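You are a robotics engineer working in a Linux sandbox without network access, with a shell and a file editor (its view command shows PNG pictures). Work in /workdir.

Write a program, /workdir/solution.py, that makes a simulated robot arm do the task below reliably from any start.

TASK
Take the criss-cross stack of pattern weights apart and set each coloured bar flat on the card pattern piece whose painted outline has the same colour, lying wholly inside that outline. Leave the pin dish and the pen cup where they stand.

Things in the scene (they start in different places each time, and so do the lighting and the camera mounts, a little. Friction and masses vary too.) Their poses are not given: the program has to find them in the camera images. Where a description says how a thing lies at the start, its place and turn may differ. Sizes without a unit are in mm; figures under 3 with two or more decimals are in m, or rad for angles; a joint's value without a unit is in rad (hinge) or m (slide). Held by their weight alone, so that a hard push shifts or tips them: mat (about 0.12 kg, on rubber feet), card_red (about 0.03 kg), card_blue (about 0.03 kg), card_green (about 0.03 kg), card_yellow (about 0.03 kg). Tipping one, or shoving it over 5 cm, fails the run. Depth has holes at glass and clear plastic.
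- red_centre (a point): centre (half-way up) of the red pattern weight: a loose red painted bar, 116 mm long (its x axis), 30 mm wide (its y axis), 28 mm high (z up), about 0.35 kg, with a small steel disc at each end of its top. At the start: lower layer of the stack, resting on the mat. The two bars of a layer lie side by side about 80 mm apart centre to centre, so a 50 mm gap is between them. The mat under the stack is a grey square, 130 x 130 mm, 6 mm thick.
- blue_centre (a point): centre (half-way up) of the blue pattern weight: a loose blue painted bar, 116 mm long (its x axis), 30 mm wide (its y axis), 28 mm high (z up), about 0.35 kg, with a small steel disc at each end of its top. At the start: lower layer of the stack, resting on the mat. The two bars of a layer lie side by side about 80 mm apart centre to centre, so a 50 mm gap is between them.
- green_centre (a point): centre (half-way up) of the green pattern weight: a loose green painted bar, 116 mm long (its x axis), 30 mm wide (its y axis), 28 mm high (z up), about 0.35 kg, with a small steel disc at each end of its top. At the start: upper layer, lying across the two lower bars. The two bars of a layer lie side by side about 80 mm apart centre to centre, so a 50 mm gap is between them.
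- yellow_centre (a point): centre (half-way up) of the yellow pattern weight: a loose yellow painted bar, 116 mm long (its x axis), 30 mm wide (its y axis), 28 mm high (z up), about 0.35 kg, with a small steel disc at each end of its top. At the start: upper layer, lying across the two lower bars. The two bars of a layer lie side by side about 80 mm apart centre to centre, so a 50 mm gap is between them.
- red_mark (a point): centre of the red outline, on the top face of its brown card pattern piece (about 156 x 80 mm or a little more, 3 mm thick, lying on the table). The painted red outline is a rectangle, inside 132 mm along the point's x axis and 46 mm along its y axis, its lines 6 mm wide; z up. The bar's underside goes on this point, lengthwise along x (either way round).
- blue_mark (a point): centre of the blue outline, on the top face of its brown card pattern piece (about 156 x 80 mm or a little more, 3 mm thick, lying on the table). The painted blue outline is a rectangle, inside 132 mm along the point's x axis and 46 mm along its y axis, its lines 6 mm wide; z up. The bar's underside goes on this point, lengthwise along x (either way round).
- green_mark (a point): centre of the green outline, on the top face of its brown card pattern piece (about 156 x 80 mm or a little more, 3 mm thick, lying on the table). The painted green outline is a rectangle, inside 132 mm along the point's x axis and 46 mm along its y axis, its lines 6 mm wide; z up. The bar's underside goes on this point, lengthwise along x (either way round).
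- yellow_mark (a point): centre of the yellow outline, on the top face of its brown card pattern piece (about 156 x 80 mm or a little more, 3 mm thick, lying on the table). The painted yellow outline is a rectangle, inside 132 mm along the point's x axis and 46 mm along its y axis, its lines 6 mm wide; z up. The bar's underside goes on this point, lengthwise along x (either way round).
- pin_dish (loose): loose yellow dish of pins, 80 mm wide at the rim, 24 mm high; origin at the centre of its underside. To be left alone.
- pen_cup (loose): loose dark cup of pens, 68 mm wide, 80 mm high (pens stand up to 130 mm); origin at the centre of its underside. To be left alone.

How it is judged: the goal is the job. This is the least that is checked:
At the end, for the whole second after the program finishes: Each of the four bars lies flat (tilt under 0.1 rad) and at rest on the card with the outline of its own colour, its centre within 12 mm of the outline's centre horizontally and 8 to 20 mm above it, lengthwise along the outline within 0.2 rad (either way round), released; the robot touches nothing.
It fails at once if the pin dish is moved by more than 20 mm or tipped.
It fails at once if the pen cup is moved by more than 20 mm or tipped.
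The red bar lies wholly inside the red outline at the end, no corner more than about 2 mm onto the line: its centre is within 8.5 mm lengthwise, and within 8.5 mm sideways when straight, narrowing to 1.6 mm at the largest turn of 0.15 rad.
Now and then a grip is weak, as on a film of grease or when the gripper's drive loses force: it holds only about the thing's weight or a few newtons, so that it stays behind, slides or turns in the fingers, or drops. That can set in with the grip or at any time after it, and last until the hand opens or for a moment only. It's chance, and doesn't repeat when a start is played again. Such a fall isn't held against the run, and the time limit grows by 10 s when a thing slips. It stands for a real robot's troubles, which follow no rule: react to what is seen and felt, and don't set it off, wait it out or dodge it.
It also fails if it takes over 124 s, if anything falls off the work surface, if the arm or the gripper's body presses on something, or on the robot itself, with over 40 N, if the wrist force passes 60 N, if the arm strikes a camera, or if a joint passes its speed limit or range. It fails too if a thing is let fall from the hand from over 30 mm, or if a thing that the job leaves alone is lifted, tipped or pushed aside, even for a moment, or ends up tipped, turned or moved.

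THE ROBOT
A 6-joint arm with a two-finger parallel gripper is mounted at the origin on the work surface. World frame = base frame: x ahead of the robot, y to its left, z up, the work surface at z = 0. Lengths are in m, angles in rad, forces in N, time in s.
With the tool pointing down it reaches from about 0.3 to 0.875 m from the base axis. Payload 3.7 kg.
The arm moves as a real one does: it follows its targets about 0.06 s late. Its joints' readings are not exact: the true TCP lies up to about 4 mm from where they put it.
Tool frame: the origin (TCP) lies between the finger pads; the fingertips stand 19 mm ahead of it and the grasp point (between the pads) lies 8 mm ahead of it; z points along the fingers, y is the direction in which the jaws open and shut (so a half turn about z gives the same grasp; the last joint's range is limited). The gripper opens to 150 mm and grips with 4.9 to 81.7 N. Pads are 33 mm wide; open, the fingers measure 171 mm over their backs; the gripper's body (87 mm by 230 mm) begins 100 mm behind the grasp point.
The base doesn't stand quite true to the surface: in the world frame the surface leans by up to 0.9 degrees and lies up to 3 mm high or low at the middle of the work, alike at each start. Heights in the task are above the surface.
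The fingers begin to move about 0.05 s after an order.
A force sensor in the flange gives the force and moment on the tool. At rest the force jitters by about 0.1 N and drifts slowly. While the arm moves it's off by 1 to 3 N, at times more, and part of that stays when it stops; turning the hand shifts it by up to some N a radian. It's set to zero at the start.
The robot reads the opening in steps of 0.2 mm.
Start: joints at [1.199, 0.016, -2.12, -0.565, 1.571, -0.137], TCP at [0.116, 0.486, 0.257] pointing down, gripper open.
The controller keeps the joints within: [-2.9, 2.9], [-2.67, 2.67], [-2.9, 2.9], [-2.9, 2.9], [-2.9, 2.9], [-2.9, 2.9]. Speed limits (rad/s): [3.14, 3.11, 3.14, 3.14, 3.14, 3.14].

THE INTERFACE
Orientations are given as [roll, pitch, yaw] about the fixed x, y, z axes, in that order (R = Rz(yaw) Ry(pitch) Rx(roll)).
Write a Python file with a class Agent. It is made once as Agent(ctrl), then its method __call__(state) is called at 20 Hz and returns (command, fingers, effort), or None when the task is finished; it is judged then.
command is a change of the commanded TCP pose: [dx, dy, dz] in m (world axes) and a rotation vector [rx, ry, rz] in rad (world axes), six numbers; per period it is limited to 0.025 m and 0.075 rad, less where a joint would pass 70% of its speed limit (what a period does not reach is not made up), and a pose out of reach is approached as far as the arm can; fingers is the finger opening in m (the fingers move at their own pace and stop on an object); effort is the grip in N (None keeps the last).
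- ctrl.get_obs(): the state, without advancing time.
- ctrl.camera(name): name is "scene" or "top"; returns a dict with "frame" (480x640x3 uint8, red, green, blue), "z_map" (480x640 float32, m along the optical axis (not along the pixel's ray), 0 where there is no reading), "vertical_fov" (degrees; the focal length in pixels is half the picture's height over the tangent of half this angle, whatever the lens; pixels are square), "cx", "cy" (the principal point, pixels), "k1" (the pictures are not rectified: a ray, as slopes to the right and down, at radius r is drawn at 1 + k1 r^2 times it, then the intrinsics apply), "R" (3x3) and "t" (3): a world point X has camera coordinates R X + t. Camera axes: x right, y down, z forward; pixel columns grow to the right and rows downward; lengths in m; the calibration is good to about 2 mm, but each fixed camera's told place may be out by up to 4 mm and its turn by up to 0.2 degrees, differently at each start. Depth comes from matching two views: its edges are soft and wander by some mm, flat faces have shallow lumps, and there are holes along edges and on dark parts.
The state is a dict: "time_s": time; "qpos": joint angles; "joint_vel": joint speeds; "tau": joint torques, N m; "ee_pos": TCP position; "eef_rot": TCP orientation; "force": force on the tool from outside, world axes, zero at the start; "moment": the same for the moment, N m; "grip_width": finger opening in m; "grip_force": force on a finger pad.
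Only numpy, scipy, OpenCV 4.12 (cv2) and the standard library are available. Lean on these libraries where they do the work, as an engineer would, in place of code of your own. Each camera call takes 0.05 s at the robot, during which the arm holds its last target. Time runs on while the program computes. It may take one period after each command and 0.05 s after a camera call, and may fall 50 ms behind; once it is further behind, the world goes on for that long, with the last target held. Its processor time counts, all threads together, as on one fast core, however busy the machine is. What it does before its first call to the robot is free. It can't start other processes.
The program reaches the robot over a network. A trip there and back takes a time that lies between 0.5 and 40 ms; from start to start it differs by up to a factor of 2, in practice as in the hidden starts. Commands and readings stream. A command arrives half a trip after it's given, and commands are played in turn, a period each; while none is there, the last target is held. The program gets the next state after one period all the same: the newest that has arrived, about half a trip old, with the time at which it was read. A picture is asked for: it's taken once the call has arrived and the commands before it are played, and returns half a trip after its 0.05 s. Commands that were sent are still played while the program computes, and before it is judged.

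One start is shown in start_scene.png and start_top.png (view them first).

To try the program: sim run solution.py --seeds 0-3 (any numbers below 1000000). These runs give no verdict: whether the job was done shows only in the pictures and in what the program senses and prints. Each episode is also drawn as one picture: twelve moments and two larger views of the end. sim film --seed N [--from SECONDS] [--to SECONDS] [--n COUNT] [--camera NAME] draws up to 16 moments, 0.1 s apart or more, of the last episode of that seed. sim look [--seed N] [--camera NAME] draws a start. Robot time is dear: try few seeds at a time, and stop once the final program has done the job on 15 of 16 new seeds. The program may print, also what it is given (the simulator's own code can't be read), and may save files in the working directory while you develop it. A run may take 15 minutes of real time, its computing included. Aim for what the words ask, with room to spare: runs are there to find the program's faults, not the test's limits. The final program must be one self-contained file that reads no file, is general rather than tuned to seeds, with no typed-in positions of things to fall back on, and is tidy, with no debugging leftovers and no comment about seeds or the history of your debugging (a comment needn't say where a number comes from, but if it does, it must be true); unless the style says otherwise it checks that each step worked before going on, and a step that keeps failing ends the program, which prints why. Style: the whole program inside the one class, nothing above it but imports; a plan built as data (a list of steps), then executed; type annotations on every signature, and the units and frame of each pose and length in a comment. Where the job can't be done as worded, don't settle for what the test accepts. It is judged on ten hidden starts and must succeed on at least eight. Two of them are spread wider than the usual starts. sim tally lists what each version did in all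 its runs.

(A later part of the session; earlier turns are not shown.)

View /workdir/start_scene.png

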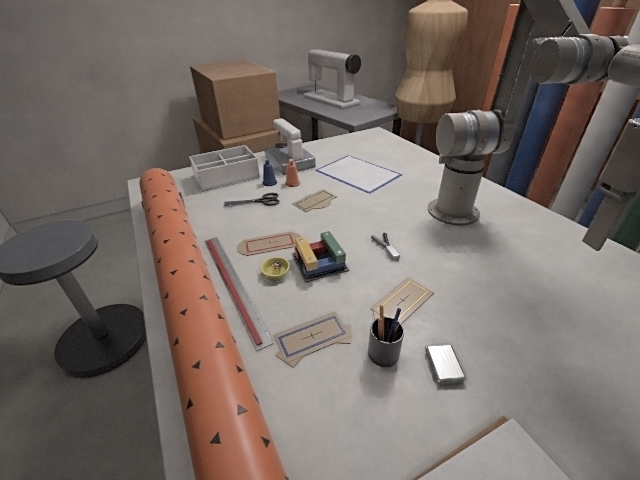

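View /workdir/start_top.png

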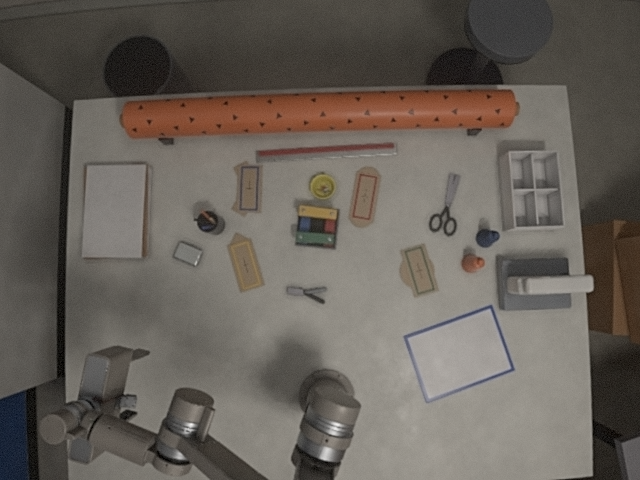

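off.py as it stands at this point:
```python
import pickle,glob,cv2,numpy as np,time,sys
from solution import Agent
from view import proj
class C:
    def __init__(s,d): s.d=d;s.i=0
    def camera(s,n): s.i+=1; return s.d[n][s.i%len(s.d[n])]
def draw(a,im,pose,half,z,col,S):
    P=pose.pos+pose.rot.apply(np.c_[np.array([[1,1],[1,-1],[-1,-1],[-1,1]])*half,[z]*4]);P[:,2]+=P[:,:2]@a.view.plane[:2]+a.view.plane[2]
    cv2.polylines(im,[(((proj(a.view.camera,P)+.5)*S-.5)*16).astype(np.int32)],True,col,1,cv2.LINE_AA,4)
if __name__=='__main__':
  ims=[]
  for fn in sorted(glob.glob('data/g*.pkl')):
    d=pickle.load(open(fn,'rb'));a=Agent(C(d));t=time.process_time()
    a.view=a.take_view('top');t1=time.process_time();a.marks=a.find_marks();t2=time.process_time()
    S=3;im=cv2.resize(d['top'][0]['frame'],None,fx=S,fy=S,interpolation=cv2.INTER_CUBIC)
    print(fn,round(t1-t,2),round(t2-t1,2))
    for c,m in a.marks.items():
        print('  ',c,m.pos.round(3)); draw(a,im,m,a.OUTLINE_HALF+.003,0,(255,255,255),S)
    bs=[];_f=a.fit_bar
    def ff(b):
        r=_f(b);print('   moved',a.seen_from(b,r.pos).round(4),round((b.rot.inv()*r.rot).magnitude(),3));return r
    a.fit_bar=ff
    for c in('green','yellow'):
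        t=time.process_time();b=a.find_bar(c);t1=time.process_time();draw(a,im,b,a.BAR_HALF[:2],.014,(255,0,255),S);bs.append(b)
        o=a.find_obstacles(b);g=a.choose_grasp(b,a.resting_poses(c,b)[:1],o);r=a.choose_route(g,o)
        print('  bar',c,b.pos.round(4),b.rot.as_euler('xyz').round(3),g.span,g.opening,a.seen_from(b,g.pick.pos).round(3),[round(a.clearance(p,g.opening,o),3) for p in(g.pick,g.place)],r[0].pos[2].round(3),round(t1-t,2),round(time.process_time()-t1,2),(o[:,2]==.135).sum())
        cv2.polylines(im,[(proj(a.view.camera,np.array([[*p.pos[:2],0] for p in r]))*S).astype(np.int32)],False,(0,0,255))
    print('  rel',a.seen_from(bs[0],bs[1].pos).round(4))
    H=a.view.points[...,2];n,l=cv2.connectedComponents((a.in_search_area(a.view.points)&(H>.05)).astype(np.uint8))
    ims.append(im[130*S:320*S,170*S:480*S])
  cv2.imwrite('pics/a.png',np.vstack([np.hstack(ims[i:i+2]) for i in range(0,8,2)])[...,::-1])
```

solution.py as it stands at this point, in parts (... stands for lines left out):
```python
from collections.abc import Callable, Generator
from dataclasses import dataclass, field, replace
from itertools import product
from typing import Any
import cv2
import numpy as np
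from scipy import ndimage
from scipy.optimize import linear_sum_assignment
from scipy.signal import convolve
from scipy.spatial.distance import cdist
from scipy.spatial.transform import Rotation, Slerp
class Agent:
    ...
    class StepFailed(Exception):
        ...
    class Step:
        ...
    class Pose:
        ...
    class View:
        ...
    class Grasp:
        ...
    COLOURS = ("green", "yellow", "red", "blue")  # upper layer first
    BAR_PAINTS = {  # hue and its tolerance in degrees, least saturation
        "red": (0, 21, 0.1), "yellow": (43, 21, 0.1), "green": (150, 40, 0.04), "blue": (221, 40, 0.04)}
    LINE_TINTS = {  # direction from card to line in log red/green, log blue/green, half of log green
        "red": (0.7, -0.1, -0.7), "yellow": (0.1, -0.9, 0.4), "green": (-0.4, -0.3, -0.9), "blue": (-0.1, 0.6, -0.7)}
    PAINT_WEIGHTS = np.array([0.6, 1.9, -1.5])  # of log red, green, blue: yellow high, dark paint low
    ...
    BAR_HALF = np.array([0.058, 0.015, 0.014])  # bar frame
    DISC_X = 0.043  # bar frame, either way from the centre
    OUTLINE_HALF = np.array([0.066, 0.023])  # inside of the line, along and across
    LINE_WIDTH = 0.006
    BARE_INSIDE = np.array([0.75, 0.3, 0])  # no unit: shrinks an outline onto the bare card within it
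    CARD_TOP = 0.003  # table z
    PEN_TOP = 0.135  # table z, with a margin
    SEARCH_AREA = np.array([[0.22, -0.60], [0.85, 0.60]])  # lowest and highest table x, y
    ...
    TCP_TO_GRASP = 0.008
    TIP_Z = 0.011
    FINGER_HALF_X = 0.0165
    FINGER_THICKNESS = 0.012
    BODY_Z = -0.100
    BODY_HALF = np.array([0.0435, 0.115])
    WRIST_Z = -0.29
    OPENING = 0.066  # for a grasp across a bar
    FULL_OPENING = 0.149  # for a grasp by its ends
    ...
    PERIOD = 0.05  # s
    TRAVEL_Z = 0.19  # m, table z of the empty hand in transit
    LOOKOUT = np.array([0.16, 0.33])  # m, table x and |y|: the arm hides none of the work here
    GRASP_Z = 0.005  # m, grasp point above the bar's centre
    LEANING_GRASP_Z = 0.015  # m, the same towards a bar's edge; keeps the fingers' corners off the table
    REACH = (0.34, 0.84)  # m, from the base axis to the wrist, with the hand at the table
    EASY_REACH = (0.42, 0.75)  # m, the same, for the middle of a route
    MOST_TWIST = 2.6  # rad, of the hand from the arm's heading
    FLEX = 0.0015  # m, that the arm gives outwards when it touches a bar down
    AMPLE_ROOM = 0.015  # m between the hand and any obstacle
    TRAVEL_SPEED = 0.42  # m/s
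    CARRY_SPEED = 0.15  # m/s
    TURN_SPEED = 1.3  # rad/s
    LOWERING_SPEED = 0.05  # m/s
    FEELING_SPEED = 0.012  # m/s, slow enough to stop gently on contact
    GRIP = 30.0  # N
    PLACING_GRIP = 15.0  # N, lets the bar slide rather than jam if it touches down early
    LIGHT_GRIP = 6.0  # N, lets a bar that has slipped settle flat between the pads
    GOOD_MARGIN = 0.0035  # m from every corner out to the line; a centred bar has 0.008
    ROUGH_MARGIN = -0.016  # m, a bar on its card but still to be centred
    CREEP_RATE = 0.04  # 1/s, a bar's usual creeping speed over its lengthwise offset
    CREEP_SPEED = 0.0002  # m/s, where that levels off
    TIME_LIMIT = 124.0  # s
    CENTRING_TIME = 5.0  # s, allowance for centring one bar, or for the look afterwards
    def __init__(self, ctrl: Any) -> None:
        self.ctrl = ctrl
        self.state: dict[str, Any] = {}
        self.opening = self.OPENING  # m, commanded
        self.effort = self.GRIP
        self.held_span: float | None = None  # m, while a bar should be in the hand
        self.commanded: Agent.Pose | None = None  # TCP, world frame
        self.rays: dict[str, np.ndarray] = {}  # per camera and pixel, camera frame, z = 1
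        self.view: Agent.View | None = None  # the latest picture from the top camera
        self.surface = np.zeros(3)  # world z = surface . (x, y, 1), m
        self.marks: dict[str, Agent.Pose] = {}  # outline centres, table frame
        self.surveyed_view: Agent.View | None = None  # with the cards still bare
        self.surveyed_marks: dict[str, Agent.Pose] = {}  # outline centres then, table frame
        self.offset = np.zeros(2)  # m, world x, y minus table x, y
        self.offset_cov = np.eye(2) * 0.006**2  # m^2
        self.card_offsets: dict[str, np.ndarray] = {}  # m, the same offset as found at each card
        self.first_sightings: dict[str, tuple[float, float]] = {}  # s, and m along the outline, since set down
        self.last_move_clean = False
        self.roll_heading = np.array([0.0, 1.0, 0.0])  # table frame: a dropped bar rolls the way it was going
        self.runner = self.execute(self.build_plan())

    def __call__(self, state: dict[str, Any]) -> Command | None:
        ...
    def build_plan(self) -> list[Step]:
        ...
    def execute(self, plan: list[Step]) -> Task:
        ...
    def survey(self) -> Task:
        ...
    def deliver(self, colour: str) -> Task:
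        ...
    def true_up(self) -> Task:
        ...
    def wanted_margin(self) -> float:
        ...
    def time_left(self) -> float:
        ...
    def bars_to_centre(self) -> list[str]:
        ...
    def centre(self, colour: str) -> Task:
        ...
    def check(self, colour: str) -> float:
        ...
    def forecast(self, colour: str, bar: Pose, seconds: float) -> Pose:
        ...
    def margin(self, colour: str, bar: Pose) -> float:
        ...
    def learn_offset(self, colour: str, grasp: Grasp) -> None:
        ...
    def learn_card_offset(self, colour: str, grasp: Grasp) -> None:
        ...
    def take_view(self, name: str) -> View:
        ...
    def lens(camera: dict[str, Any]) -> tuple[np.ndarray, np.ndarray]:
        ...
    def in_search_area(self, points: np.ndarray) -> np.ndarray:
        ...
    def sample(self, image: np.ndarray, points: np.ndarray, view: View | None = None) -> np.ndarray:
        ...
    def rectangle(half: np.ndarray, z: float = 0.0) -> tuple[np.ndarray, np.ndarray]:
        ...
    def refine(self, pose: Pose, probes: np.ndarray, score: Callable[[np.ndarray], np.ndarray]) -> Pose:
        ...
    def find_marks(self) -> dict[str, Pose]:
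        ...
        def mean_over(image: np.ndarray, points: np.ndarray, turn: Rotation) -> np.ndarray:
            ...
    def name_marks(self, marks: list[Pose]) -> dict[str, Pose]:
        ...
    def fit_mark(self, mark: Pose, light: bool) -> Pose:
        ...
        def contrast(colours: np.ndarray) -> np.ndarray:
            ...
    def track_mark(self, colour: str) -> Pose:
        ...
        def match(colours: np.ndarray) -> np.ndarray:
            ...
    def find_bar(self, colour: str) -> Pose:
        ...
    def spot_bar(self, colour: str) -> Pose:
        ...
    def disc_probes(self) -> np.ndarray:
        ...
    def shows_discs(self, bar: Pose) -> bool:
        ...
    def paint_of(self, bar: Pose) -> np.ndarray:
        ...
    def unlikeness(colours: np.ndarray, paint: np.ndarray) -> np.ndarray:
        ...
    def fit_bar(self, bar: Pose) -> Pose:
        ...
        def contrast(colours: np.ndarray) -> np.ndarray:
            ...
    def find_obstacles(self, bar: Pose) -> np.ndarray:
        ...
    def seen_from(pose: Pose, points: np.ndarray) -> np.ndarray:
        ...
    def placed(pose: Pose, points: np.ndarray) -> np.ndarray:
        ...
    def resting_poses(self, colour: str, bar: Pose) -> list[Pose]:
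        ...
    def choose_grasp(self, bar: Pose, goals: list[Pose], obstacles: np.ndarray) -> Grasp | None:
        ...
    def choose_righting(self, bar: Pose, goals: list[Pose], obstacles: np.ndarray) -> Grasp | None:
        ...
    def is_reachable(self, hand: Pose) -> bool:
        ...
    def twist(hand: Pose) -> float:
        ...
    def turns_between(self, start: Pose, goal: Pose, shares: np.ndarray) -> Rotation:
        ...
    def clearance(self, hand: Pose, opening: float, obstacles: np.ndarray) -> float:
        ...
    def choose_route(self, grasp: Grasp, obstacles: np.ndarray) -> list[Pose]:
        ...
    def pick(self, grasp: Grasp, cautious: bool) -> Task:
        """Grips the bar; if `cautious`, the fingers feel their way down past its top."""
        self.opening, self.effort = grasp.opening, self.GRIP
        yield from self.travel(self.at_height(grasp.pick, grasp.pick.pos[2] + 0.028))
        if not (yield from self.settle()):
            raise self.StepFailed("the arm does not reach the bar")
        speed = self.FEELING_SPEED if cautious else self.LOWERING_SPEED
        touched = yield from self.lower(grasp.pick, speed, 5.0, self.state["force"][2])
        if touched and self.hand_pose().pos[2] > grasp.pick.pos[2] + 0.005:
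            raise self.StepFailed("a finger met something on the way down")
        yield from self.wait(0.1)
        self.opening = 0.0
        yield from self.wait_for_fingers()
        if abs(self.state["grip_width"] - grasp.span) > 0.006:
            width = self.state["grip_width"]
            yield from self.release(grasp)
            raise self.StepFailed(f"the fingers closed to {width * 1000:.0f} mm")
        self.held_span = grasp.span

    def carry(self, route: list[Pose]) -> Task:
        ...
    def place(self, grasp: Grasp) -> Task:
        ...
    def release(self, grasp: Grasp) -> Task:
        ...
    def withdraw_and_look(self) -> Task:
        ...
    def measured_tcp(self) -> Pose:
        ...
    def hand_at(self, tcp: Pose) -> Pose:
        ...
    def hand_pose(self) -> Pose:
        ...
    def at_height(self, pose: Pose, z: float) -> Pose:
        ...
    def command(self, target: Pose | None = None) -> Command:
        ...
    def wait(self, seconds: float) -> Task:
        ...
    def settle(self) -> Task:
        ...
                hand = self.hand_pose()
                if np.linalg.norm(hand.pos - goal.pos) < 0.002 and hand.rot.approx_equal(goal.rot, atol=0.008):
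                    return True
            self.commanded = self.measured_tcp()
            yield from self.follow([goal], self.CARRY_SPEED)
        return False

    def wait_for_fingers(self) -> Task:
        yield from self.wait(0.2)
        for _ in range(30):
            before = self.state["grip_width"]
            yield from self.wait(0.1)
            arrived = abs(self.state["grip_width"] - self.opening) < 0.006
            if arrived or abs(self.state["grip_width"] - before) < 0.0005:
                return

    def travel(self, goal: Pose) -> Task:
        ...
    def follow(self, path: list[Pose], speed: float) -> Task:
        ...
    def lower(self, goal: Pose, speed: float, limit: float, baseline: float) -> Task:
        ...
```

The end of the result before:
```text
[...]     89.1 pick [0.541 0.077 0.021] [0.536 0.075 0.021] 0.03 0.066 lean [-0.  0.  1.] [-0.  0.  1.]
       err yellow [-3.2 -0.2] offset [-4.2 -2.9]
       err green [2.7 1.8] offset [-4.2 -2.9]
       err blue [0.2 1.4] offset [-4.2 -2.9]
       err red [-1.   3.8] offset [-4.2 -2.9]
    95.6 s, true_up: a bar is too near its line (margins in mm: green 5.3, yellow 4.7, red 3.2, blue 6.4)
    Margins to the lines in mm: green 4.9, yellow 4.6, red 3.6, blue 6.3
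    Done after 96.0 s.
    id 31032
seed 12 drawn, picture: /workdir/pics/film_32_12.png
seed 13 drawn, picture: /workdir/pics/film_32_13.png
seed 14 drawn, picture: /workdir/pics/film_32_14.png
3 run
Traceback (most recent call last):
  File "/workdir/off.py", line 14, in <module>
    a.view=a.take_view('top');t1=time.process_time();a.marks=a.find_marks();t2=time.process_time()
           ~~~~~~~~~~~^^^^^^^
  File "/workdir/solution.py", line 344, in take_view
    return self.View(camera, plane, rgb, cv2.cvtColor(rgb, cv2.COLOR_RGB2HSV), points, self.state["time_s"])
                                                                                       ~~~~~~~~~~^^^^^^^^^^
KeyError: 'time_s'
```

```bash
cd /workdir; sed -i 's/a=Agent(C(d));/a=Agent(C(d));a.state={"time_s":0};/' off.py; sim film --seed 12 --from 64.6 --to 66.8 --n 12; python3 - <<'E'
import pickle,numpy as np
for f in('5910','31032'):
  d=pickle.load(open('/workdir/data/r_%s.pkl'%f,'rb'));L=d['log'];print(f)
  F=np.array([s['force'][2] for _,s,_,_ in L]);i=F.argmax()
  for ph,s,c,p in L[i-8:i+22:2]: print(ph,round(s['time_s'],2),(s['ee_pos'][2]*1000).round(1),(p[2]*1000).round(1),s['force'].round(1),round(s['grip_width']*1000,1),round(s['grip_force'],1))
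for ph,s,c,p in L:
  if 76<s['time_s']<79.3: print(ph,round(s['time_s'],2),(s['ee_pos']*1000).round(1),(p[2]*1000).round(1),s['force'].round(1),round(s['grip_width']*1000,1),round(s['grip_force'],1))
E
```

View /workdir/pics/film_32_12.png

```text
picture: /workdir/pics/part_2_12.png
5910
place 14.91 59.2 53.3 [ 3.5  3.3 -3.8] 29.9 15.0
place 15.01 54.2 48.3 [ 4.1  3.1 -3.6] 29.9 15.0
place 15.11 49.2 43.3 [ 4.   3.  -3.5] 29.9 15.0
place 15.21 44.2 40.8 [ 3.8  3.1 -3.7] 29.9 15.0
place 15.31 43.1 42.7 [ 0.   1.4 25. ] 29.9 15.1
place 15.41 43.2 42.7 [4.5 3.4 0.1] 29.9 6.0
place 15.51 43.2 42.7 [5.  3.6 2.8] 29.9 6.0
place 15.61 43.2 41.5 [5.1 3.7 3.2] 29.9 6.0
place 15.71 43.0 40.3 [ 2.4  1.7 10.7] 29.9 6.0
place 15.81 42.3 39.1 [ 3.   1.5 11. ] 29.9 6.0
place 15.91 41.2 37.9 [ 3.4  2.1 11.2] 29.9 6.0
place 16.01 40.0 36.7 [ 3.1  1.9 10.9] 29.9 6.0
place 16.11 38.9 35.5 [ 3.7  1.7 11.5] 29.9 6.0
place 16.21 37.7 34.3 [ 3.9  1.6 11.2] 29.9 6.0
place 16.31 36.5 33.1 [ 3.5  1.9 10.5] 29.9 6.0
31032
place 58.65 38.6 36.4 [-0.5  0.6 -1.8] 29.9 6.0
place 58.75 37.9 35.2 [-2.9  0.6  9.1] 29.9 6.0
place 58.85 37.5 34.0 [-3.4  1.2 11.2] 29.9 6.0
place 58.95 36.6 32.8 [-2.8  1.4 11.2] 29.9 6.0
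place 59.05 35.5 35.0 [-1.7  1.2 12. ] 29.9 6.0
place 59.15 35.0 35.0 [1.  1.2 1.4] 29.9 6.0
place 59.25 35.4 35.0 [-0.4  0.3  0.4] 37.1 0.0
place 59.35 35.2 35.0 [-0.4  0.3  0.4] 53.4 0.0
look 59.45 35.1 38.0 [-0.1  0.7  0.2] 64.2 0.0
look 59.55 35.8 54.4 [ 0.1  0.8 -1. ] 65.8 0.0
look 59.65 44.6 87.7 [-0.9  0.6 -2.3] 66.0 0.0
look 59.75 71.8 128.7 [-1.2 -0.6 -1.6] 66.0 0.0
look 59.85 114.3 166.1 [ 0.1  0.4 -0.4] 66.0 0.0
look 59.95 158.0 189.3 [-1.3 -0.   0.8] 66.0 0.0
look 60.05 189.3 196.3 [-0.5 -0.6  2.7] 66.0 0.0
pick 76.01 [ 440.4 -371.6   70.5] 60.7 [-0.3  0.6 -2.1] 66.0 0.0
pick 76.06 [ 439.8 -371.2   60.9] 60.1 [-0.2  1.1 -2.6] 66.0 0.0
pick 76.11 [ 439.8 -371.3   56.3] 60.1 [-0.5  1.1 -2.5] 66.0 0.0
pick 76.16 [ 440.3 -372.    56. ] 60.1 [-0.3  1.5 -0.8] 66.0 0.0
pick 76.21 [ 440.8 -372.9   57.5] 60.1 [-0.7  1.9 -0.4] 66.0 0.0
pick 76.26 [ 441.2 -373.7   59.3] 60.1 [-0.2  1.9  0. ] 66.0 0.0
pick 76.31 [ 441.3 -374.3   60.7] 60.1 [-0.2  1.   0.3] 66.0 0.0
pick 76.36 [ 441.4 -374.7   61.4] 57.6 [0.  0.7 0.1] 66.0 0.0
pick 76.41 [ 441.3 -375.    61.7] 55.1 [-0.3  0.6 -0. ] 66.0 0.0
pick 76.46 [ 441.7 -375.7   61.7] 52.6 [0.1 1.2 0.7] 66.0 0.0
pick 76.51 [ 442.2 -376.4   60.4] 50.1 [-0.6  1.   0.5] 66.0 0.0
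pick 76.56 [ 442.  -376.3   57.4] 47.6 [-0.3  0.6  0.6] 66.0 0.0
pick 76.61 [ 441.4 -375.9   53.7] 45.1 [-0.8  1.   0. ] 66.0 0.0
pick 76.66 [ 441.  -375.5   50.2] 42.6 [-0.7  0.4  0.3] 66.0 0.0
pick 76.71 [ 440.7 -375.2   47.1] 40.1 [ 0.2  1.3 -0.4] 66.0 0.0
pick 76.76 [ 440.5 -375.1   44.2] 37.6 [0.6 1.4 0.2] 66.0 0.0
pick 76.81 [ 440.5 -375.1   41.6] 35.1 [-0.1  0.3  0.5] 66.0 0.0
pick 76.86 [ 440.5 -375.1   39.1] 32.6 [-0.5  0.8  0.6] 66.0 0.0
pick 76.91 [ 440.5 -375.1   36.6] 32.1 [-0.3  0.8  0.2] 66.0 0.0
pick 76.96 [ 440.5 -375.    34.1] 32.1 [0.4 0.1 0.2] 66.0 0.0
pick 77.01 [ 440.2 -374.8   31.9] 32.1 [ 0.4  0.2 -0.8] 66.0 0.0
pick 77.06 [ 440.  -374.5   31.1] 32.1 [-0.   1.1 -0.4] 66.0 0.0
pick 77.11 [ 440.  -374.5   31.1] 32.1 [-0.   0.9  0.1] 66.0 0.0
pick 77.16 [ 440.1 -374.6   31.2] 32.1 [ 0.1  0.6 -0. ] 64.7 0.0
pick 77.21 [ 440.1 -374.6   31.4] 32.1 [-0.2  0.8 -0.4] 58.8 0.0
pick 77.26 [ 440.2 -374.7   31.6] 32.1 [0.1 0.9 0. ] 51.0 0.0
pick 77.31 [ 440.2 -374.8   31.8] 32.1 [0.2 0.6 0.3] 42.5 0.0
pick 77.36 [ 440.3 -374.8   32. ] 32.1 [ 0.2  0.8 -0.1] 33.9 0.0
pick 77.41 [ 440.2 -374.9   32. ] 32.1 [-0.8  0.2 -2. ] 29.9 29.9
pick 77.46 [ 440.2 -374.9   32. ] 32.1 [ 0.1  0.7 -2.9] 29.9 29.9
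pick 77.51 [ 440.2 -374.9   32. ] 32.1 [ 0.   0.7 -2.9] 29.9 29.9
pick 77.56 [ 440.2 -374.9   32. ] 32.2 [ 0.1  0.8 -3.1] 29.9 29.9
pick 77.61 [ 440.2 -374.9   32.1] 32.4 [ 0.1  0.8 -2.5] 29.9 14.9
pick 77.66 [ 440.2 -374.9   32.1] 32.9 [ 0.1  0.8 -4.4] 29.9 14.9
pick 77.71 [ 440.2 -374.9   32.2] 33.9 [ 0.3  1.  -5. ] 29.9 14.9
pick 77.76 [ 440.2 -374.9   32.5] 35.2 [ 0.2  0.4 -5.2] 29.9 14.9
pick 77.81 [ 440.1 -374.8   33. ] 36.7 [ 0.2  0.8 -5.6] 29.9 14.9
pick 77.86 [ 440.  -374.7   34.1] 38.1 [-0.3  0.8 -5.5] 29.9 14.9
pick 77.91 [ 439.9 -374.7   35.6] 39.1 [ 0.1  0.3 -5.6] 29.9 14.9
pick 77.96 [ 439.9 -374.9   37.4] 39.7 [-0.   0.8 -5.3] 29.9 14.9
pick 78.01 [ 439.6 -375.5   39.2] 40.0 [-0.1  0.7 -5.2] 29.9 14.9
pick 78.06 [ 438.9 -376.    40.5] 40.1 [-0.   1.  -4.7] 29.9 14.9
pick 78.11 [ 437.5 -376.4   41. ] 40.2 [ 0.3  0.6 -4.6] 29.9 14.9
pick 78.16 [ 435.5 -376.5   40.8] 40.1 [ 0.1  1.7 -5.2] 29.9 14.9
pick 78.21 [ 433.3 -376.7   40.4] 39.8 [ 0.1  1.5 -5.5] 29.9 14.9
pick 78.26 [ 431.3 -377.2   40.1] 39.2 [ 0.1  0.9 -5. ] 29.9 14.9
pick 78.31 [ 429.6 -377.7   39.8] 38.1 [-0.4  1.1 -5.2] 29.9 14.9
pick 78.36 [ 428.3 -378.3   39.7] 36.8 [-0.3  0.8 -5.3] 29.9 14.9
pick 78.41 [ 427.5 -378.9   39.6] 35.3 [-0.6  0.5 -4.4] 29.9 14.9
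pick 78.46 [ 427.1 -379.4   39. ] 34.0 [-0.7  0.9 -4.3] 29.9 14.9
pick 78.51 [ 426.9 -379.5   37.5] 33.0 [ 0.2  0.1 -4.7] 29.9 14.9
pick 78.56 [ 426.7 -379.4   35.7] 32.5 [-0.2  0.2 -5.3] 29.9 14.9
pick 78.61 [ 426.6 -379.2   34. ] 32.3 [-0.2  0.1 -5.3] 29.9 14.9
pick 78.66 [ 426.4 -379.    32.8] 32.2 [-0.2  0.3 -5.5] 29.9 14.9
pick 78.71 [ 426.4 -378.9   32.2] 32.2 [-0.4  0.5 -4.6] 29.9 14.9
pick 78.76 [ 426.5 -379.    32.2] 32.2 [-0.2  1.3 -5.2] 29.9 14.9
pick 78.81 [ 426.5 -379.    32.2] 32.2 [-0.1  1.  -5. ] 29.9 14.9
pick 78.86 [ 426.5 -379.    32.2] 32.2 [-0.2  1.  -4.7] 29.9 14.9
pick 78.91 [ 426.5 -379.    32.2] 32.2 [-0.2  0.8 -4.7] 29.9 14.9
pick 78.96 [ 426.6 -379.1   32.3] 32.2 [0.2 0.6 0.1] 31.2 0.0
pick 79.01 [ 426.7 -379.3   32.5] 32.2 [0.3 0.8 0.1] 37.1 0.0
pick 79.06 [ 426.7 -379.3   32.5] 32.2 [ 0.1  0.6 -0.4] 44.9 0.0
pick 79.11 [ 426.7 -379.2   32.5] 32.2 [ 0.   0.9 -0.4] 53.4 0.0
pick 79.16 [ 426.7 -379.2   32.5] 32.8 [-0.2  0.6 -0. ] 61.2 0.0
pick 79.21 [ 426.7 -379.2   32.5] 35.2 [-0.   0.9 -0.4] 64.2 0.0
pick 79.26 [ 426.8 -379.3   32.7] 41.1 [-0.1  0.3 -0.2] 65.3 0.0
```

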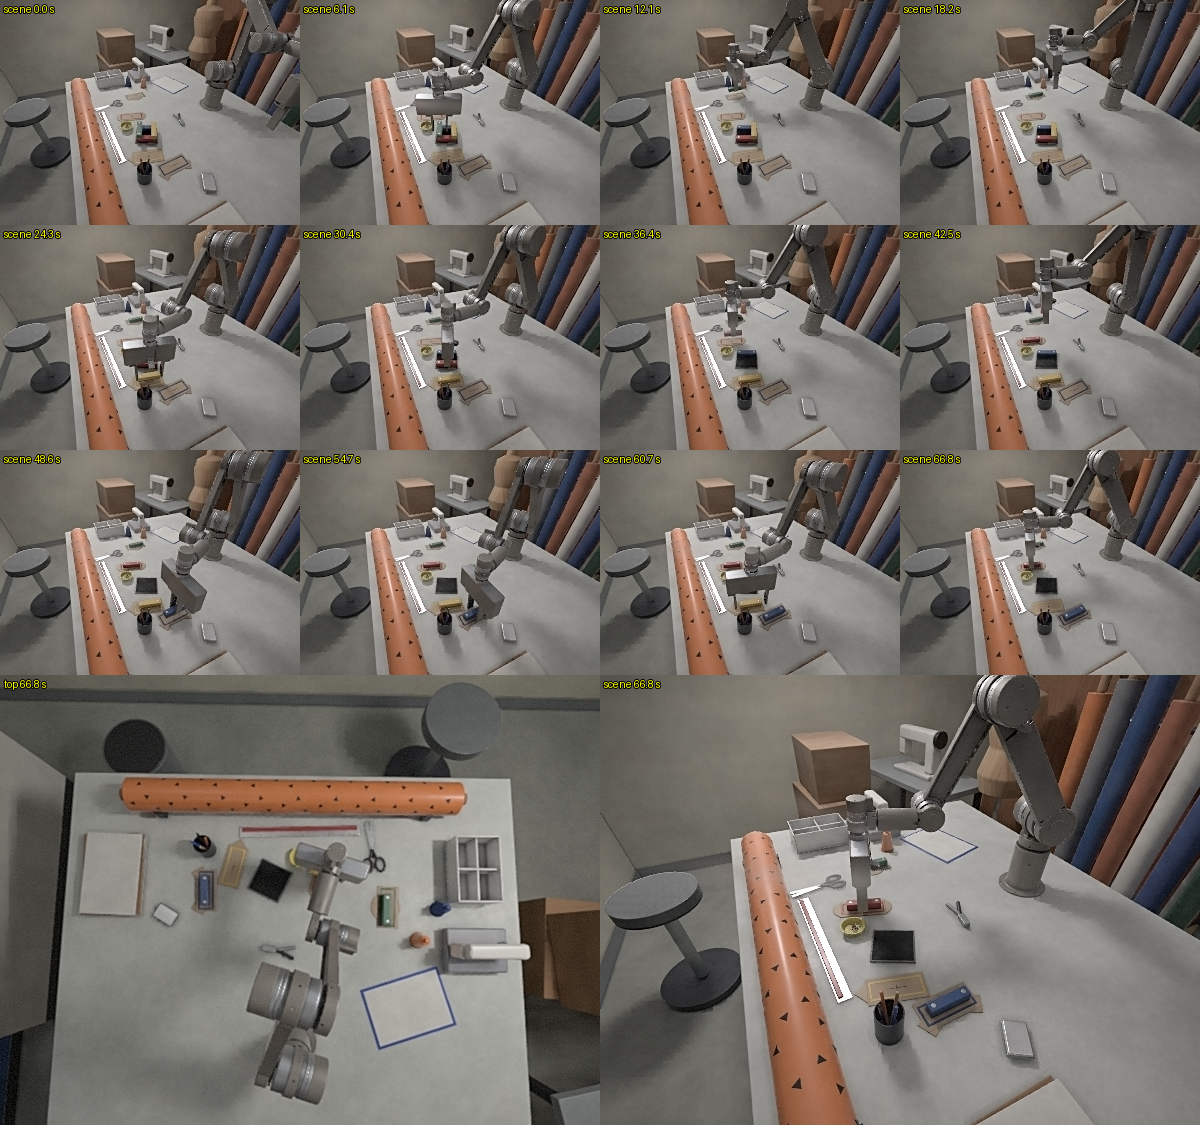

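```bash
cd /workdir; sim film --seed 12 --from 59.5 --to 66.8 --n 16
```

View /workdir/pics/part_3_12.png

```text
picture: /workdir/pics/part_3_12.png
```

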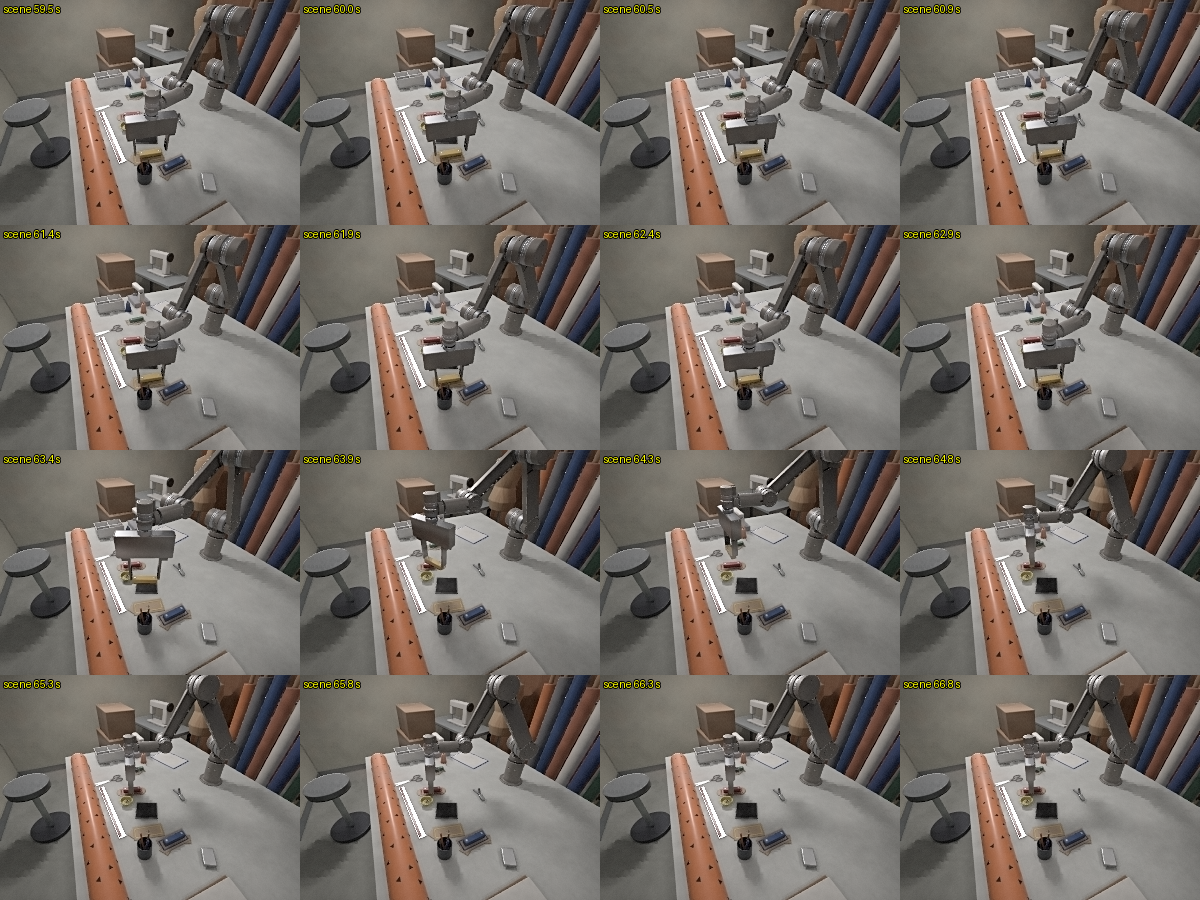

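```bash
cd /workdir; python3 - <<'E'
s=open('solution.py').read()
def rep(a,b):
    global s
    assert a in s,a
    s=s.replace(a,b)
rep('''        self.opening, self.effort = grasp.opening, self.GRIP
        yield from self.travel(self.at_height(grasp.pick, grasp.pick.pos[2] + 0.028))
        if not (yield from self.settle()):
            raise self.StepFailed("the arm does not reach the bar")
''','''        self.effort = self.GRIP
        for command in self.travel(self.at_height(grasp.pick, grasp.pick.pos[2] + 0.028)):
            yield command
            if self.hand_at(self.commanded).pos[2] > self.PEN_TOP:  # lower down, the fingers may be round a bar
                self.opening = grasp.opening
        if not (yield from self.settle()):
            raise self.StepFailed("the arm does not reach the bar")
        if not self.fingers_at(grasp.opening):
            yield from self.wait_for_fingers()
            if not self.fingers_at(grasp.opening):
                raise self.StepFailed("the fingers do not take their opening")
''')
rep('if abs(self.state["grip_width"] - grasp.span) > 0.006:','if not self.fingers_at(grasp.span):')
rep('''            arrived = abs(self.state["grip_width"] - self.opening) < 0.006
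            if arrived or''','''            if self.fingers_at(self.opening) or''')
rep("    def wait_for_fingers",'''    def fingers_at(self, opening: float) -> bool:
        """Whether the fingers stand at about this opening (m)."""
        return abs(self.state["grip_width"] - opening) < 0.006

    def wait_for_fingers''')
rep("PLACING_GRIP = 15.0","PLACING_GRIP = 12.0")
open('solution.py','w').write(s)
E
awk 'length>120{print FNR": "length}' solution.py; OMP_NUM_THREADS=1 python3 off.py | grep -c ' bar'
cat solution.py logtail.py droptail.py > dbg.py; sim run dbg.py --seeds 12 | grep -v seat; sim run solution.py --seeds 100-103
```

```text
16
seed 12: ran (92.32 s, 1.12 s of it while the program computed)
  peaks (forces smoothed over 0.04 s; joint_speed as a share of its limit): {'wrist_N': 11.76, 'joint_speed': 0.47}
  printed:
    0.1 pick [0.62  0.072 0.052] [ 0.486 -0.348  0.022] 0.03 0.066 lean [-0.  0.  1.] [0. 0. 1.]
       err green [-1.8  4.6] offset [0. 0.]
    16.7 pick [0.547 0.109 0.053] [0.637 0.23  0.022] 0.116 0.149 lean [0. 0. 1.] [ 0. -0.  1.]
       loosen 5 1
    27.0 pick [0.6   0.129 0.024] [ 0.606 -0.111  0.022] 0.03 0.066 lean [0. 0. 1.] [0. 0. 1.]
       err red [-0.9 -0.5] offset [-2.7 -4. ]
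    40.3 pick [0.566 0.054 0.023] [0.544 0.33  0.022] 0.03 0.066 lean [0. 0. 1.] [-0.  0.  1.]
       loosen 22 1
    51.7 pick [0.542 0.327 0.021] [0.545 0.33  0.021] 0.03 0.066 lean [-0.  0.  1.] [-0.  0.  1.]
    56.2 pick [0.624 0.225 0.02 ] [0.637 0.229 0.02 ] 0.116 0.149 lean [-0.  0.  1.] [-0.  0.  1.]
    62.1 pick [ 0.602 -0.111  0.02 ] [ 0.606 -0.112  0.02 ] 0.03 0.066 lean [0. 0. 1.] [0. 0. 1.]
    67.3 pick [ 0.476 -0.343  0.022] [ 0.486 -0.348  0.022] 0.03 0.066 lean [0. 0. 1.] [0. 0. 1.]
       err blue [-2.3 -1.9] offset [-2.1 -3.6]
       err yellow [-5.   1.3] offset [-2.1 -3.6]
       err red [-3.1  0.9] offset [-2.1 -3.6]
       err green [ 0.3 -1. ] offset [-2.1 -3.6]
    73.8 s, true_up: a bar is too near its line (margins in mm: green 6.2, yellow 2.7, red 4.7, blue 5.3)
    74.1 pick [ 0.603 -0.11   0.02 ] [ 0.606 -0.112  0.02 ] 0.03 0.066 lean [0. 0. 1.] [0. 0. 1.]
    78.9 pick [0.636 0.23  0.02 ] [0.637 0.23  0.02 ] 0.116 0.149 lean [-0.  0.  1.] [-0.  0.  1.]
    84.0 pick [0.541 0.329 0.02 ] [0.545 0.33  0.02 ] 0.03 0.066 lean [-0.  0.  1.] [-0.  0.  1.]
       err red [-1.8  0.1] offset [-2.1 -3.6]
       err yellow [ 4.1 -0.6] offset [-2.1 -3.6]
       err blue [-1.9 -1.2] offset [-2.1 -3.6]
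    Margins to the lines in mm: green 6.4, yellow 3.5, red 6.1, blue 6.0
    Done after 90.9 s.
    id 23383
seed 12 drawn, picture: /workdir/pics/film_33_12.png
1 run
seed 100: ran (76.58 s, 1.33 s of it while the program computed)
  peaks (forces smoothed over 0.04 s; joint_speed as a share of its limit): {'wrist_N': 9.49, 'joint_speed': 0.59}
  printed:
    Margins to the lines in mm: green 5.3, yellow 5.7, red 7.5, blue 6.3
    Done after 75.2 s.
seed 101: ran (71.47 s, 1.09 s of it while the program computed)
  peaks (forces smoothed over 0.04 s; joint_speed as a share of its limit): {'wrist_N': 8.4, 'joint_speed': 0.62}
  printed:
    Margins to the lines in mm: green 7.1, yellow 6.1, red 6.3, blue 4.7
    Done after 70.1 s.
seed 102: ran (137.03 s, 2.62 s of it while the program computed)
  peaks (forces smoothed over 0.04 s; joint_speed as a share of its limit): {'wrist_N': 24.09, 'joint_speed': 0.66}
  printed:
    68.2 s, true_up: a bar is too near its line (margins in mm: green -9.3, yellow -7.9, red -2.6, blue -0.3)
    88.4 s, true_up: a bar is too near its line (margins in mm: green -10.6, yellow 5.0, red 0.0, blue -0.3)
    108.4 s, true_up: a bar is too near its line (margins in mm: green -9.7, yellow 4.0, red 7.0, blue 0.1)
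    120.4 s, true_up: a bar is too near its line (margins in mm: green -9.4, yellow 1.7, red 6.2, blue 6.6)
    128.1 s, true_up: a bar is too near its line (margins in mm: green -8.7, yellow 0.9, red 5.4, blue 5.3)
    135.4 s, true_up: a bar is too near its line (margins in mm: green 6.5, yellow -0.5, red 4.4, blue 4.2)
    Stopped: 'true_up' failed 6 times, for the reasons above.
seed 103: ran (72.27 s, 1.17 s of it while the program computed)
  peaks (forces smoothed over 0.04 s; joint_speed as a share of its limit): {'wrist_N': 6.61, 'joint_speed': 0.7}
  printed:
    70.5 s, true_up: a bar is too near its line (margins in mm: green 6.2, yellow 3.4, red 6.9, blue 4.4)
    Margins to the lines in mm: green 5.8, yellow 3.5, red 7.3, blue 5.0
    Done after 70.9 s.
seed 100 drawn, picture: /workdir/pics/film_37_100.png
seed 101 drawn, picture: /workdir/pics/film_37_101.png
seed 102 drawn, picture: /workdir/pics/film_37_102.png
seed 103 drawn, picture: /workdir/pics/film_37_103.png
4 run
```

View /workdir/pics/film_37_102.png

```bash
cd /workdir; sim film --seed 102 --from 47 --to 68 --n 16 --camera top; cat solution.py logtail.py > dbg.py; sim run dbg.py --seeds 102
```

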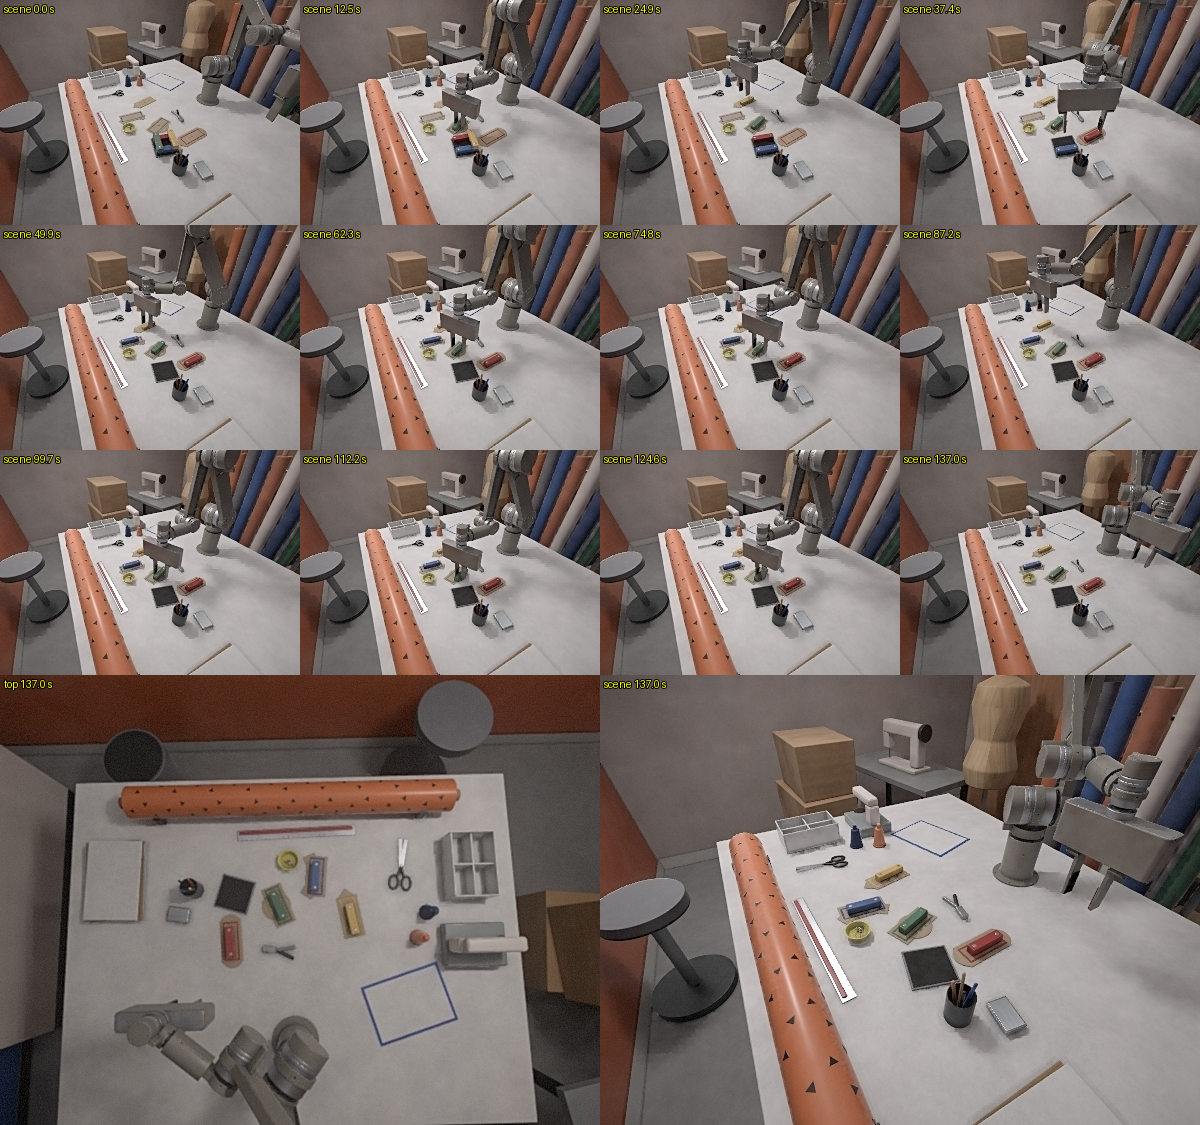

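```text
picture: /workdir/pics/part_4_102.png
seed 102: ran (131.6 s, 2.33 s of it while the program computed)
  peaks (forces smoothed over 0.04 s; joint_speed as a share of its limit): {'wrist_N': 24.84, 'joint_speed': 0.68}
  printed:
    0.1 pick [0.584 0.213 0.052] [0.489 0.071 0.022] 0.03 0.066 lean [-0.  0.  1.] [-0.  0.  1.]
       seat err [-0.9  0.2 -2.4] True
       err green [  3.1 -13.2] offset [0. 0.]
    14.5 pick [0.504 0.235 0.053] [ 0.445 -0.203  0.022] 0.03 0.066 lean [-0.  0.  1.] [-0.  0.  1.]
       seat err [-1.5  0.2 -2. ] True
       err yellow [-11.5  12.7] offset [13.7 16.8]
    25.9 pick [0.531 0.182 0.025] [0.365 0.244 0.022] 0.116 0.149 lean [-0.  0.  1.] [-0. -0.  1.]
       seat err [-1.2 -0.8 -3. ] True
       err red [-0.9 -5. ] offset [9.9 5.7]
    36.3 pick [0.555 0.258 0.024] [ 0.605 -0.089  0.022] 0.116 0.149 lean [-0.  0.  1.] [-0.  0.  1.]
       seat err [-1.1 -0.2 -1.8] True
       err blue [-0.3 -4.1] offset [9.6 5.8]
    47.6 pick [ 0.424 -0.194  0.021] [ 0.445 -0.205  0.021] 0.03 0.066 lean [-0.  0.  1.] [-0.  0.  1.]
    52.6 pick [ 0.606 -0.093  0.021] [ 0.591 -0.087  0.021] 0.03 0.066 lean [0. 0. 1.] [0. 0. 1.]
    57.2 pick [0.479 0.066 0.022] [0.498 0.055 0.022] 0.03 0.066 lean [-0.  0.  1.] [-0.  0.  1.]
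    61.8 pick [0.371 0.239 0.021] [0.349 0.242 0.021] 0.03 0.066 lean [-0.  0.  1.] [-0.  0.  1.]
       err blue [ 0.7 -3.4] offset [9.2 5.9]
    68.2 s, true_up: a bar is too near its line (margins in mm: green -9.6, yellow -8.5, red -1.8, blue 1.8)
    68.5 pick [0.347 0.236 0.021] [0.349 0.244 0.021] 0.03 0.066 lean [-0.  0.  1.] [-0.  0.  1.]
    72.7 pick [0.484 0.08  0.022] [0.497 0.055 0.022] 0.03 0.066 lean [-0.  0.  1.] [-0.  0.  1.]
    77.4 pick [ 0.593 -0.087  0.021] [ 0.59  -0.088  0.021] 0.03 0.066 lean [0. 0. 1.] [0. 0. 1.]
    81.7 pick [ 0.44  -0.228  0.021] [ 0.445 -0.206  0.021] 0.03 0.066 lean [-0.  0.  1.] [-0.  0.  1.]
       err blue [ 1.7 -2.3] offset [9.2 5.9]
       err yellow [ -3.  -13.4] offset [9.2 5.9]
    88.2 s, true_up: a bar is too near its line (margins in mm: green -8.0, yellow 3.0, red -1.5, blue 5.0)
    88.6 pick [ 0.44  -0.211  0.02 ] [ 0.447 -0.217  0.02 ] 0.03 0.066 lean [-0.  0.  1.] [-0.  0.  1.]
    93.0 pick [0.48  0.079 0.023] [0.497 0.056 0.023] 0.03 0.066 lean [-0.  0.  1.] [-0.  0.  1.]
    97.9 pick [0.354 0.254 0.021] [0.35  0.245 0.021] 0.03 0.066 lean [-0.  0.  1.] [-0.  0.  1.]
       err yellow [-1.  -1.9] offset [9.2 5.9]
    104.0 s, true_up: a bar is too near its line (margins in mm: green -9.6, yellow 4.8, red -0.2, blue 4.6)
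    104.3 pick [0.352 0.238 0.021] [0.35  0.246 0.021] 0.03 0.066 lean [-0.  0.  1.] [-0.  0.  1.]
    108.5 pick [0.482 0.08  0.022] [0.497 0.056 0.022] 0.03 0.066 lean [-0.  0.  1.] [-0.  0.  1.]
       err red [-0.7  3.7] offset [9.2 5.9]
    115.2 s, true_up: a bar is too near its line (margins in mm: green -9.0, yellow 3.3, red 1.7, blue 2.4)
    115.6 pick [0.486 0.08  0.022] [0.499 0.056 0.022] 0.03 0.066 lean [-0.  0.  1.] [-0.  0.  1.]
    122.6 s, true_up: a bar is too near its line (margins in mm: green -7.7, yellow 1.8, red 0.9, blue 1.1)
    122.9 pick [0.487 0.08  0.022] [0.5   0.057 0.022] 0.03 0.066 lean [-0.  0.  1.] [-0.  0.  1.]
    129.9 s, true_up: a bar is too near its line (margins in mm: green -8.4, yellow 0.3, red -0.1, blue -0.6)
    Stopped: 'true_up' failed 6 times, for the reasons above.
    id 14239
seed 102 drawn, picture: /workdir/pics/film_38_102.png
1 run
```

```bash
cd /workdir; python3 - <<'E'
from off import *
for f in sorted(glob.glob('data/r_*.pkl')):
    d=pickle.load(open(f,'rb'));a=Agent(C({'top':d['views'][0][2],'scene':d['views'][1][2]}));a.state={'time_s':0}
    print(f,[(1000*(a.take_view(n).plane@np.array([[.5,0,1],[.45,.3,1],[.45,-.3,1]]).T)).round(1) for n in('top','scene')])
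d=pickle.load(open('data/r_14239.pkl','rb'))
for i,(ph,s,c,p) in enumerate(d['log']):
  if (11.2<s['time_s']<12.8 or 58.8<s['time_s']<62) and i%2: print(ph,round(s['time_s'],2),(s['ee_pos']*1000).round(1),(p[2]*1000).round(1),s['force'].round(1),round(s['grip_width']*1000,1),round(s['grip_force'],1))
E
```

```text
data/r_10123.pkl [array([ 1.9, -0.5,  5. ]), array([3.5, 1.3, 6.4])]
data/r_12298.pkl [array([ 1. , -1.3,  3.7]), array([ 1.2, -1.6,  4.7])]
data/r_12532.pkl [array([5.8, 3. , 8.8]), array([-1.3, -3.7,  1.7])]
data/r_14239.pkl [array([-5.7, -7.4, -3.6]), array([ 0.4, -1.2,  2.6])]
data/r_19681.pkl [array([2.9, 0.8, 5.4]), array([4.6, 3. , 7.1])]
data/r_230.pkl [array([-2.4, -3.7, -0.7]), array([ 0.3, -1.7,  2.7])]
data/r_23383.pkl [array([2.4, 0.5, 4.3]), array([-1.8, -5. ,  1.7])]
data/r_2810.pkl [array([ 1.7, -0.7,  4.8]), array([-1.2, -3.7,  2.1])]
data/r_30153.pkl [array([ 7.7,  5.2, 10.3]), array([-2.3, -3.9, -0.4])]
data/r_30744.pkl [array([ 2.2, -1.1,  5.9]), array([4.1, 1.4, 7.3])]
data/r_31032.pkl [array([ 1.6, -1.1,  4.7]), array([-2.2, -3.9, -0. ])]
data/r_38777.pkl [array([ 0.4, -1.3,  2.6]), array([ 1. , -1.5,  3.7])]
data/r_5910.pkl [array([4.7, 2.1, 7.7]), array([3.1, 0.2, 6.3])]
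place 11.28 [486.6  71.   33.1] 33.9 [ 0.9  0.5 -2.8] 29.9 12.0
place 11.38 [487.2  71.   32.7] 32.7 [ 0.5  0.3 -2.9] 29.9 12.0
place 11.47 [487.2  71.   31.5] 31.5 [ 0.4  0.7 -2.5] 29.9 12.0
place 11.57 [487.   71.   30.1] 30.3 [ 0.6  1.  -3.2] 29.9 12.0
place 11.68 [487.   71.   28.8] 29.1 [ 0.6  0.7 -2.8] 29.9 12.0
place 11.78 [486.9  71.   27.6] 27.9 [ 0.5  0.6 -2.2] 29.9 12.0
place 11.88 [486.9  71.   26.3] 26.7 [-0.   0.9 -2.9] 29.9 12.0
place 11.97 [486.9  71.   25.1] 25.5 [ 0.4  0.4 -3.4] 29.9 12.0
place 12.07 [487.4  71.   24.4] 24.9 [-1.9  0.6  5.6] 29.9 16.4
place 12.18 [488.   71.   24.3] 24.9 [-2.2  0.3 10.2] 29.9 19.2
place 12.28 [488.   71.5  24.4] 24.9 [-0.5  3.  10.1] 39.5 5.0
place 12.38 [488.1  71.6  24.5] 24.9 [-0.5  3.  11. ] 56.2 5.5
look 12.47 [488.1  71.6  24.5] 27.9 [-0.9  2.8 11.3] 64.7 5.6
look 12.57 [486.6  71.3  24.9] 44.3 [ 1.   0.4 -1.2] 65.8 0.0
look 12.68 [483.3  71.3  35.4] 77.6 [-0.2  0.6 -3.4] 66.0 0.0
look 12.78 [482.6  71.2  65.6] 118.7 [-0.1 -1.5 -2.7] 66.0 0.0
pick 58.89 [486.3  72.2  51.4] 54.9 [-0.7 -0.1 -0.7] 66.0 0.0
pick 58.99 [487.9  72.1  54.3] 54.9 [-0.2  0.8 -0.2] 66.0 0.0
pick 59.09 [488.4  71.9  55. ] 49.9 [-0.5  0.6 -0.4] 66.0 0.0
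pick 59.19 [490.2  71.8  52.6] 44.9 [-0.8  0.6  1.4] 66.0 0.0
pick 59.29 [488.9  71.7  45.4] 39.9 [1.  1.2 0.5] 66.0 0.0
pick 59.39 [487.9  71.7  39. ] 34.9 [0.  0.8 0.5] 66.0 0.0
pick 59.49 [487.7  71.7  33.6] 29.9 [0.4 0.8 0.2] 66.0 0.0
pick 59.59 [487.7  71.7  28.6] 26.9 [0.2 0.4 0.3] 66.0 0.0
pick 59.69 [487.3  71.6  24.5] 26.9 [-5.1  2.1 15.7] 66.0 8.5
pick 59.79 [487.5  71.6  24.5] 26.9 [0.  0.5 1.5] 66.0 0.7
pick 59.89 [487.7  71.5  24.8] 26.9 [ 0.4 -0.4 -0.2] 56.4 0.2
pick 59.99 [487.7  71.5  25. ] 26.9 [ 0.7  0.1 -0.4] 39.7 0.2
pick 60.09 [487.6  71.6  25.1] 26.9 [ 0.7  1.  -0.7] 29.9 29.9
pick 60.19 [487.6  71.6  25.1] 26.9 [ 1.   0.6 -1.5] 29.9 29.9
pick 60.29 [487.6  71.6  25.1] 27.2 [ 0.6  0.1 -1.9] 29.9 12.0
pick 60.39 [487.3  71.6  25.2] 28.7 [ 0.4  0.5 -3.5] 29.9 12.0
pick 60.49 [486.9  71.6  26.1] 31.5 [ 0.6  0.8 -4. ] 29.9 12.0
pick 60.59 [486.8  71.6  28.8] 33.9 [ 0.3  0.8 -3.3] 29.9 12.0
pick 60.69 [488.1  71.6  31.9] 34.8 [-0.8  0.6 -3.9] 29.9 12.0
pick 60.79 [491.5  71.6  33.5] 34.9 [-0.2  0.6 -3.3] 29.9 12.0
pick 60.89 [495.7  71.4  34.2] 34.5 [ 0.4  0.7 -2.7] 29.9 12.0
pick 60.99 [499.4  71.3  33.8] 32.8 [ 0.4  1.1 -3.2] 29.9 12.0
pick 61.09 [501.4  71.1  31.9] 29.9 [ 0.5 -0.1 -2.7] 29.9 12.0
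pick 61.19 [501.5  71.1  28.4] 27.7 [-0.4  0.6 -3.3] 29.9 12.0
pick 61.29 [501.4  71.1  25.5] 26.9 [ 0.2  1.1 -3.3] 29.9 12.0
pick 61.39 [501.9  71.1  25.1] 26.9 [-1.   0.3  2.8] 29.9 12.0
pick 61.49 [501.9  71.   25.1] 26.9 [-0.2  0.5  1.2] 29.9 12.0
pick 61.59 [501.9  71.   25.1] 26.9 [-0.3  0.4  1.1] 29.9 12.0
pick 61.69 [501.9  71.   25.1] 26.9 [0.6 0.2 0. ] 39.5 0.0
pick 61.79 [501.9  71.1  25.1] 26.9 [0.4 0.2 0. ] 56.4 0.0
pick 61.89 [501.9  71.1  25.1] 29.9 [ 0.3  0.3 -0.3] 64.9 0.0
pick 61.99 [501.3  71.1  26.7] 46.3 [ 0.  -0.1 -1.4] 65.8 0.0
```

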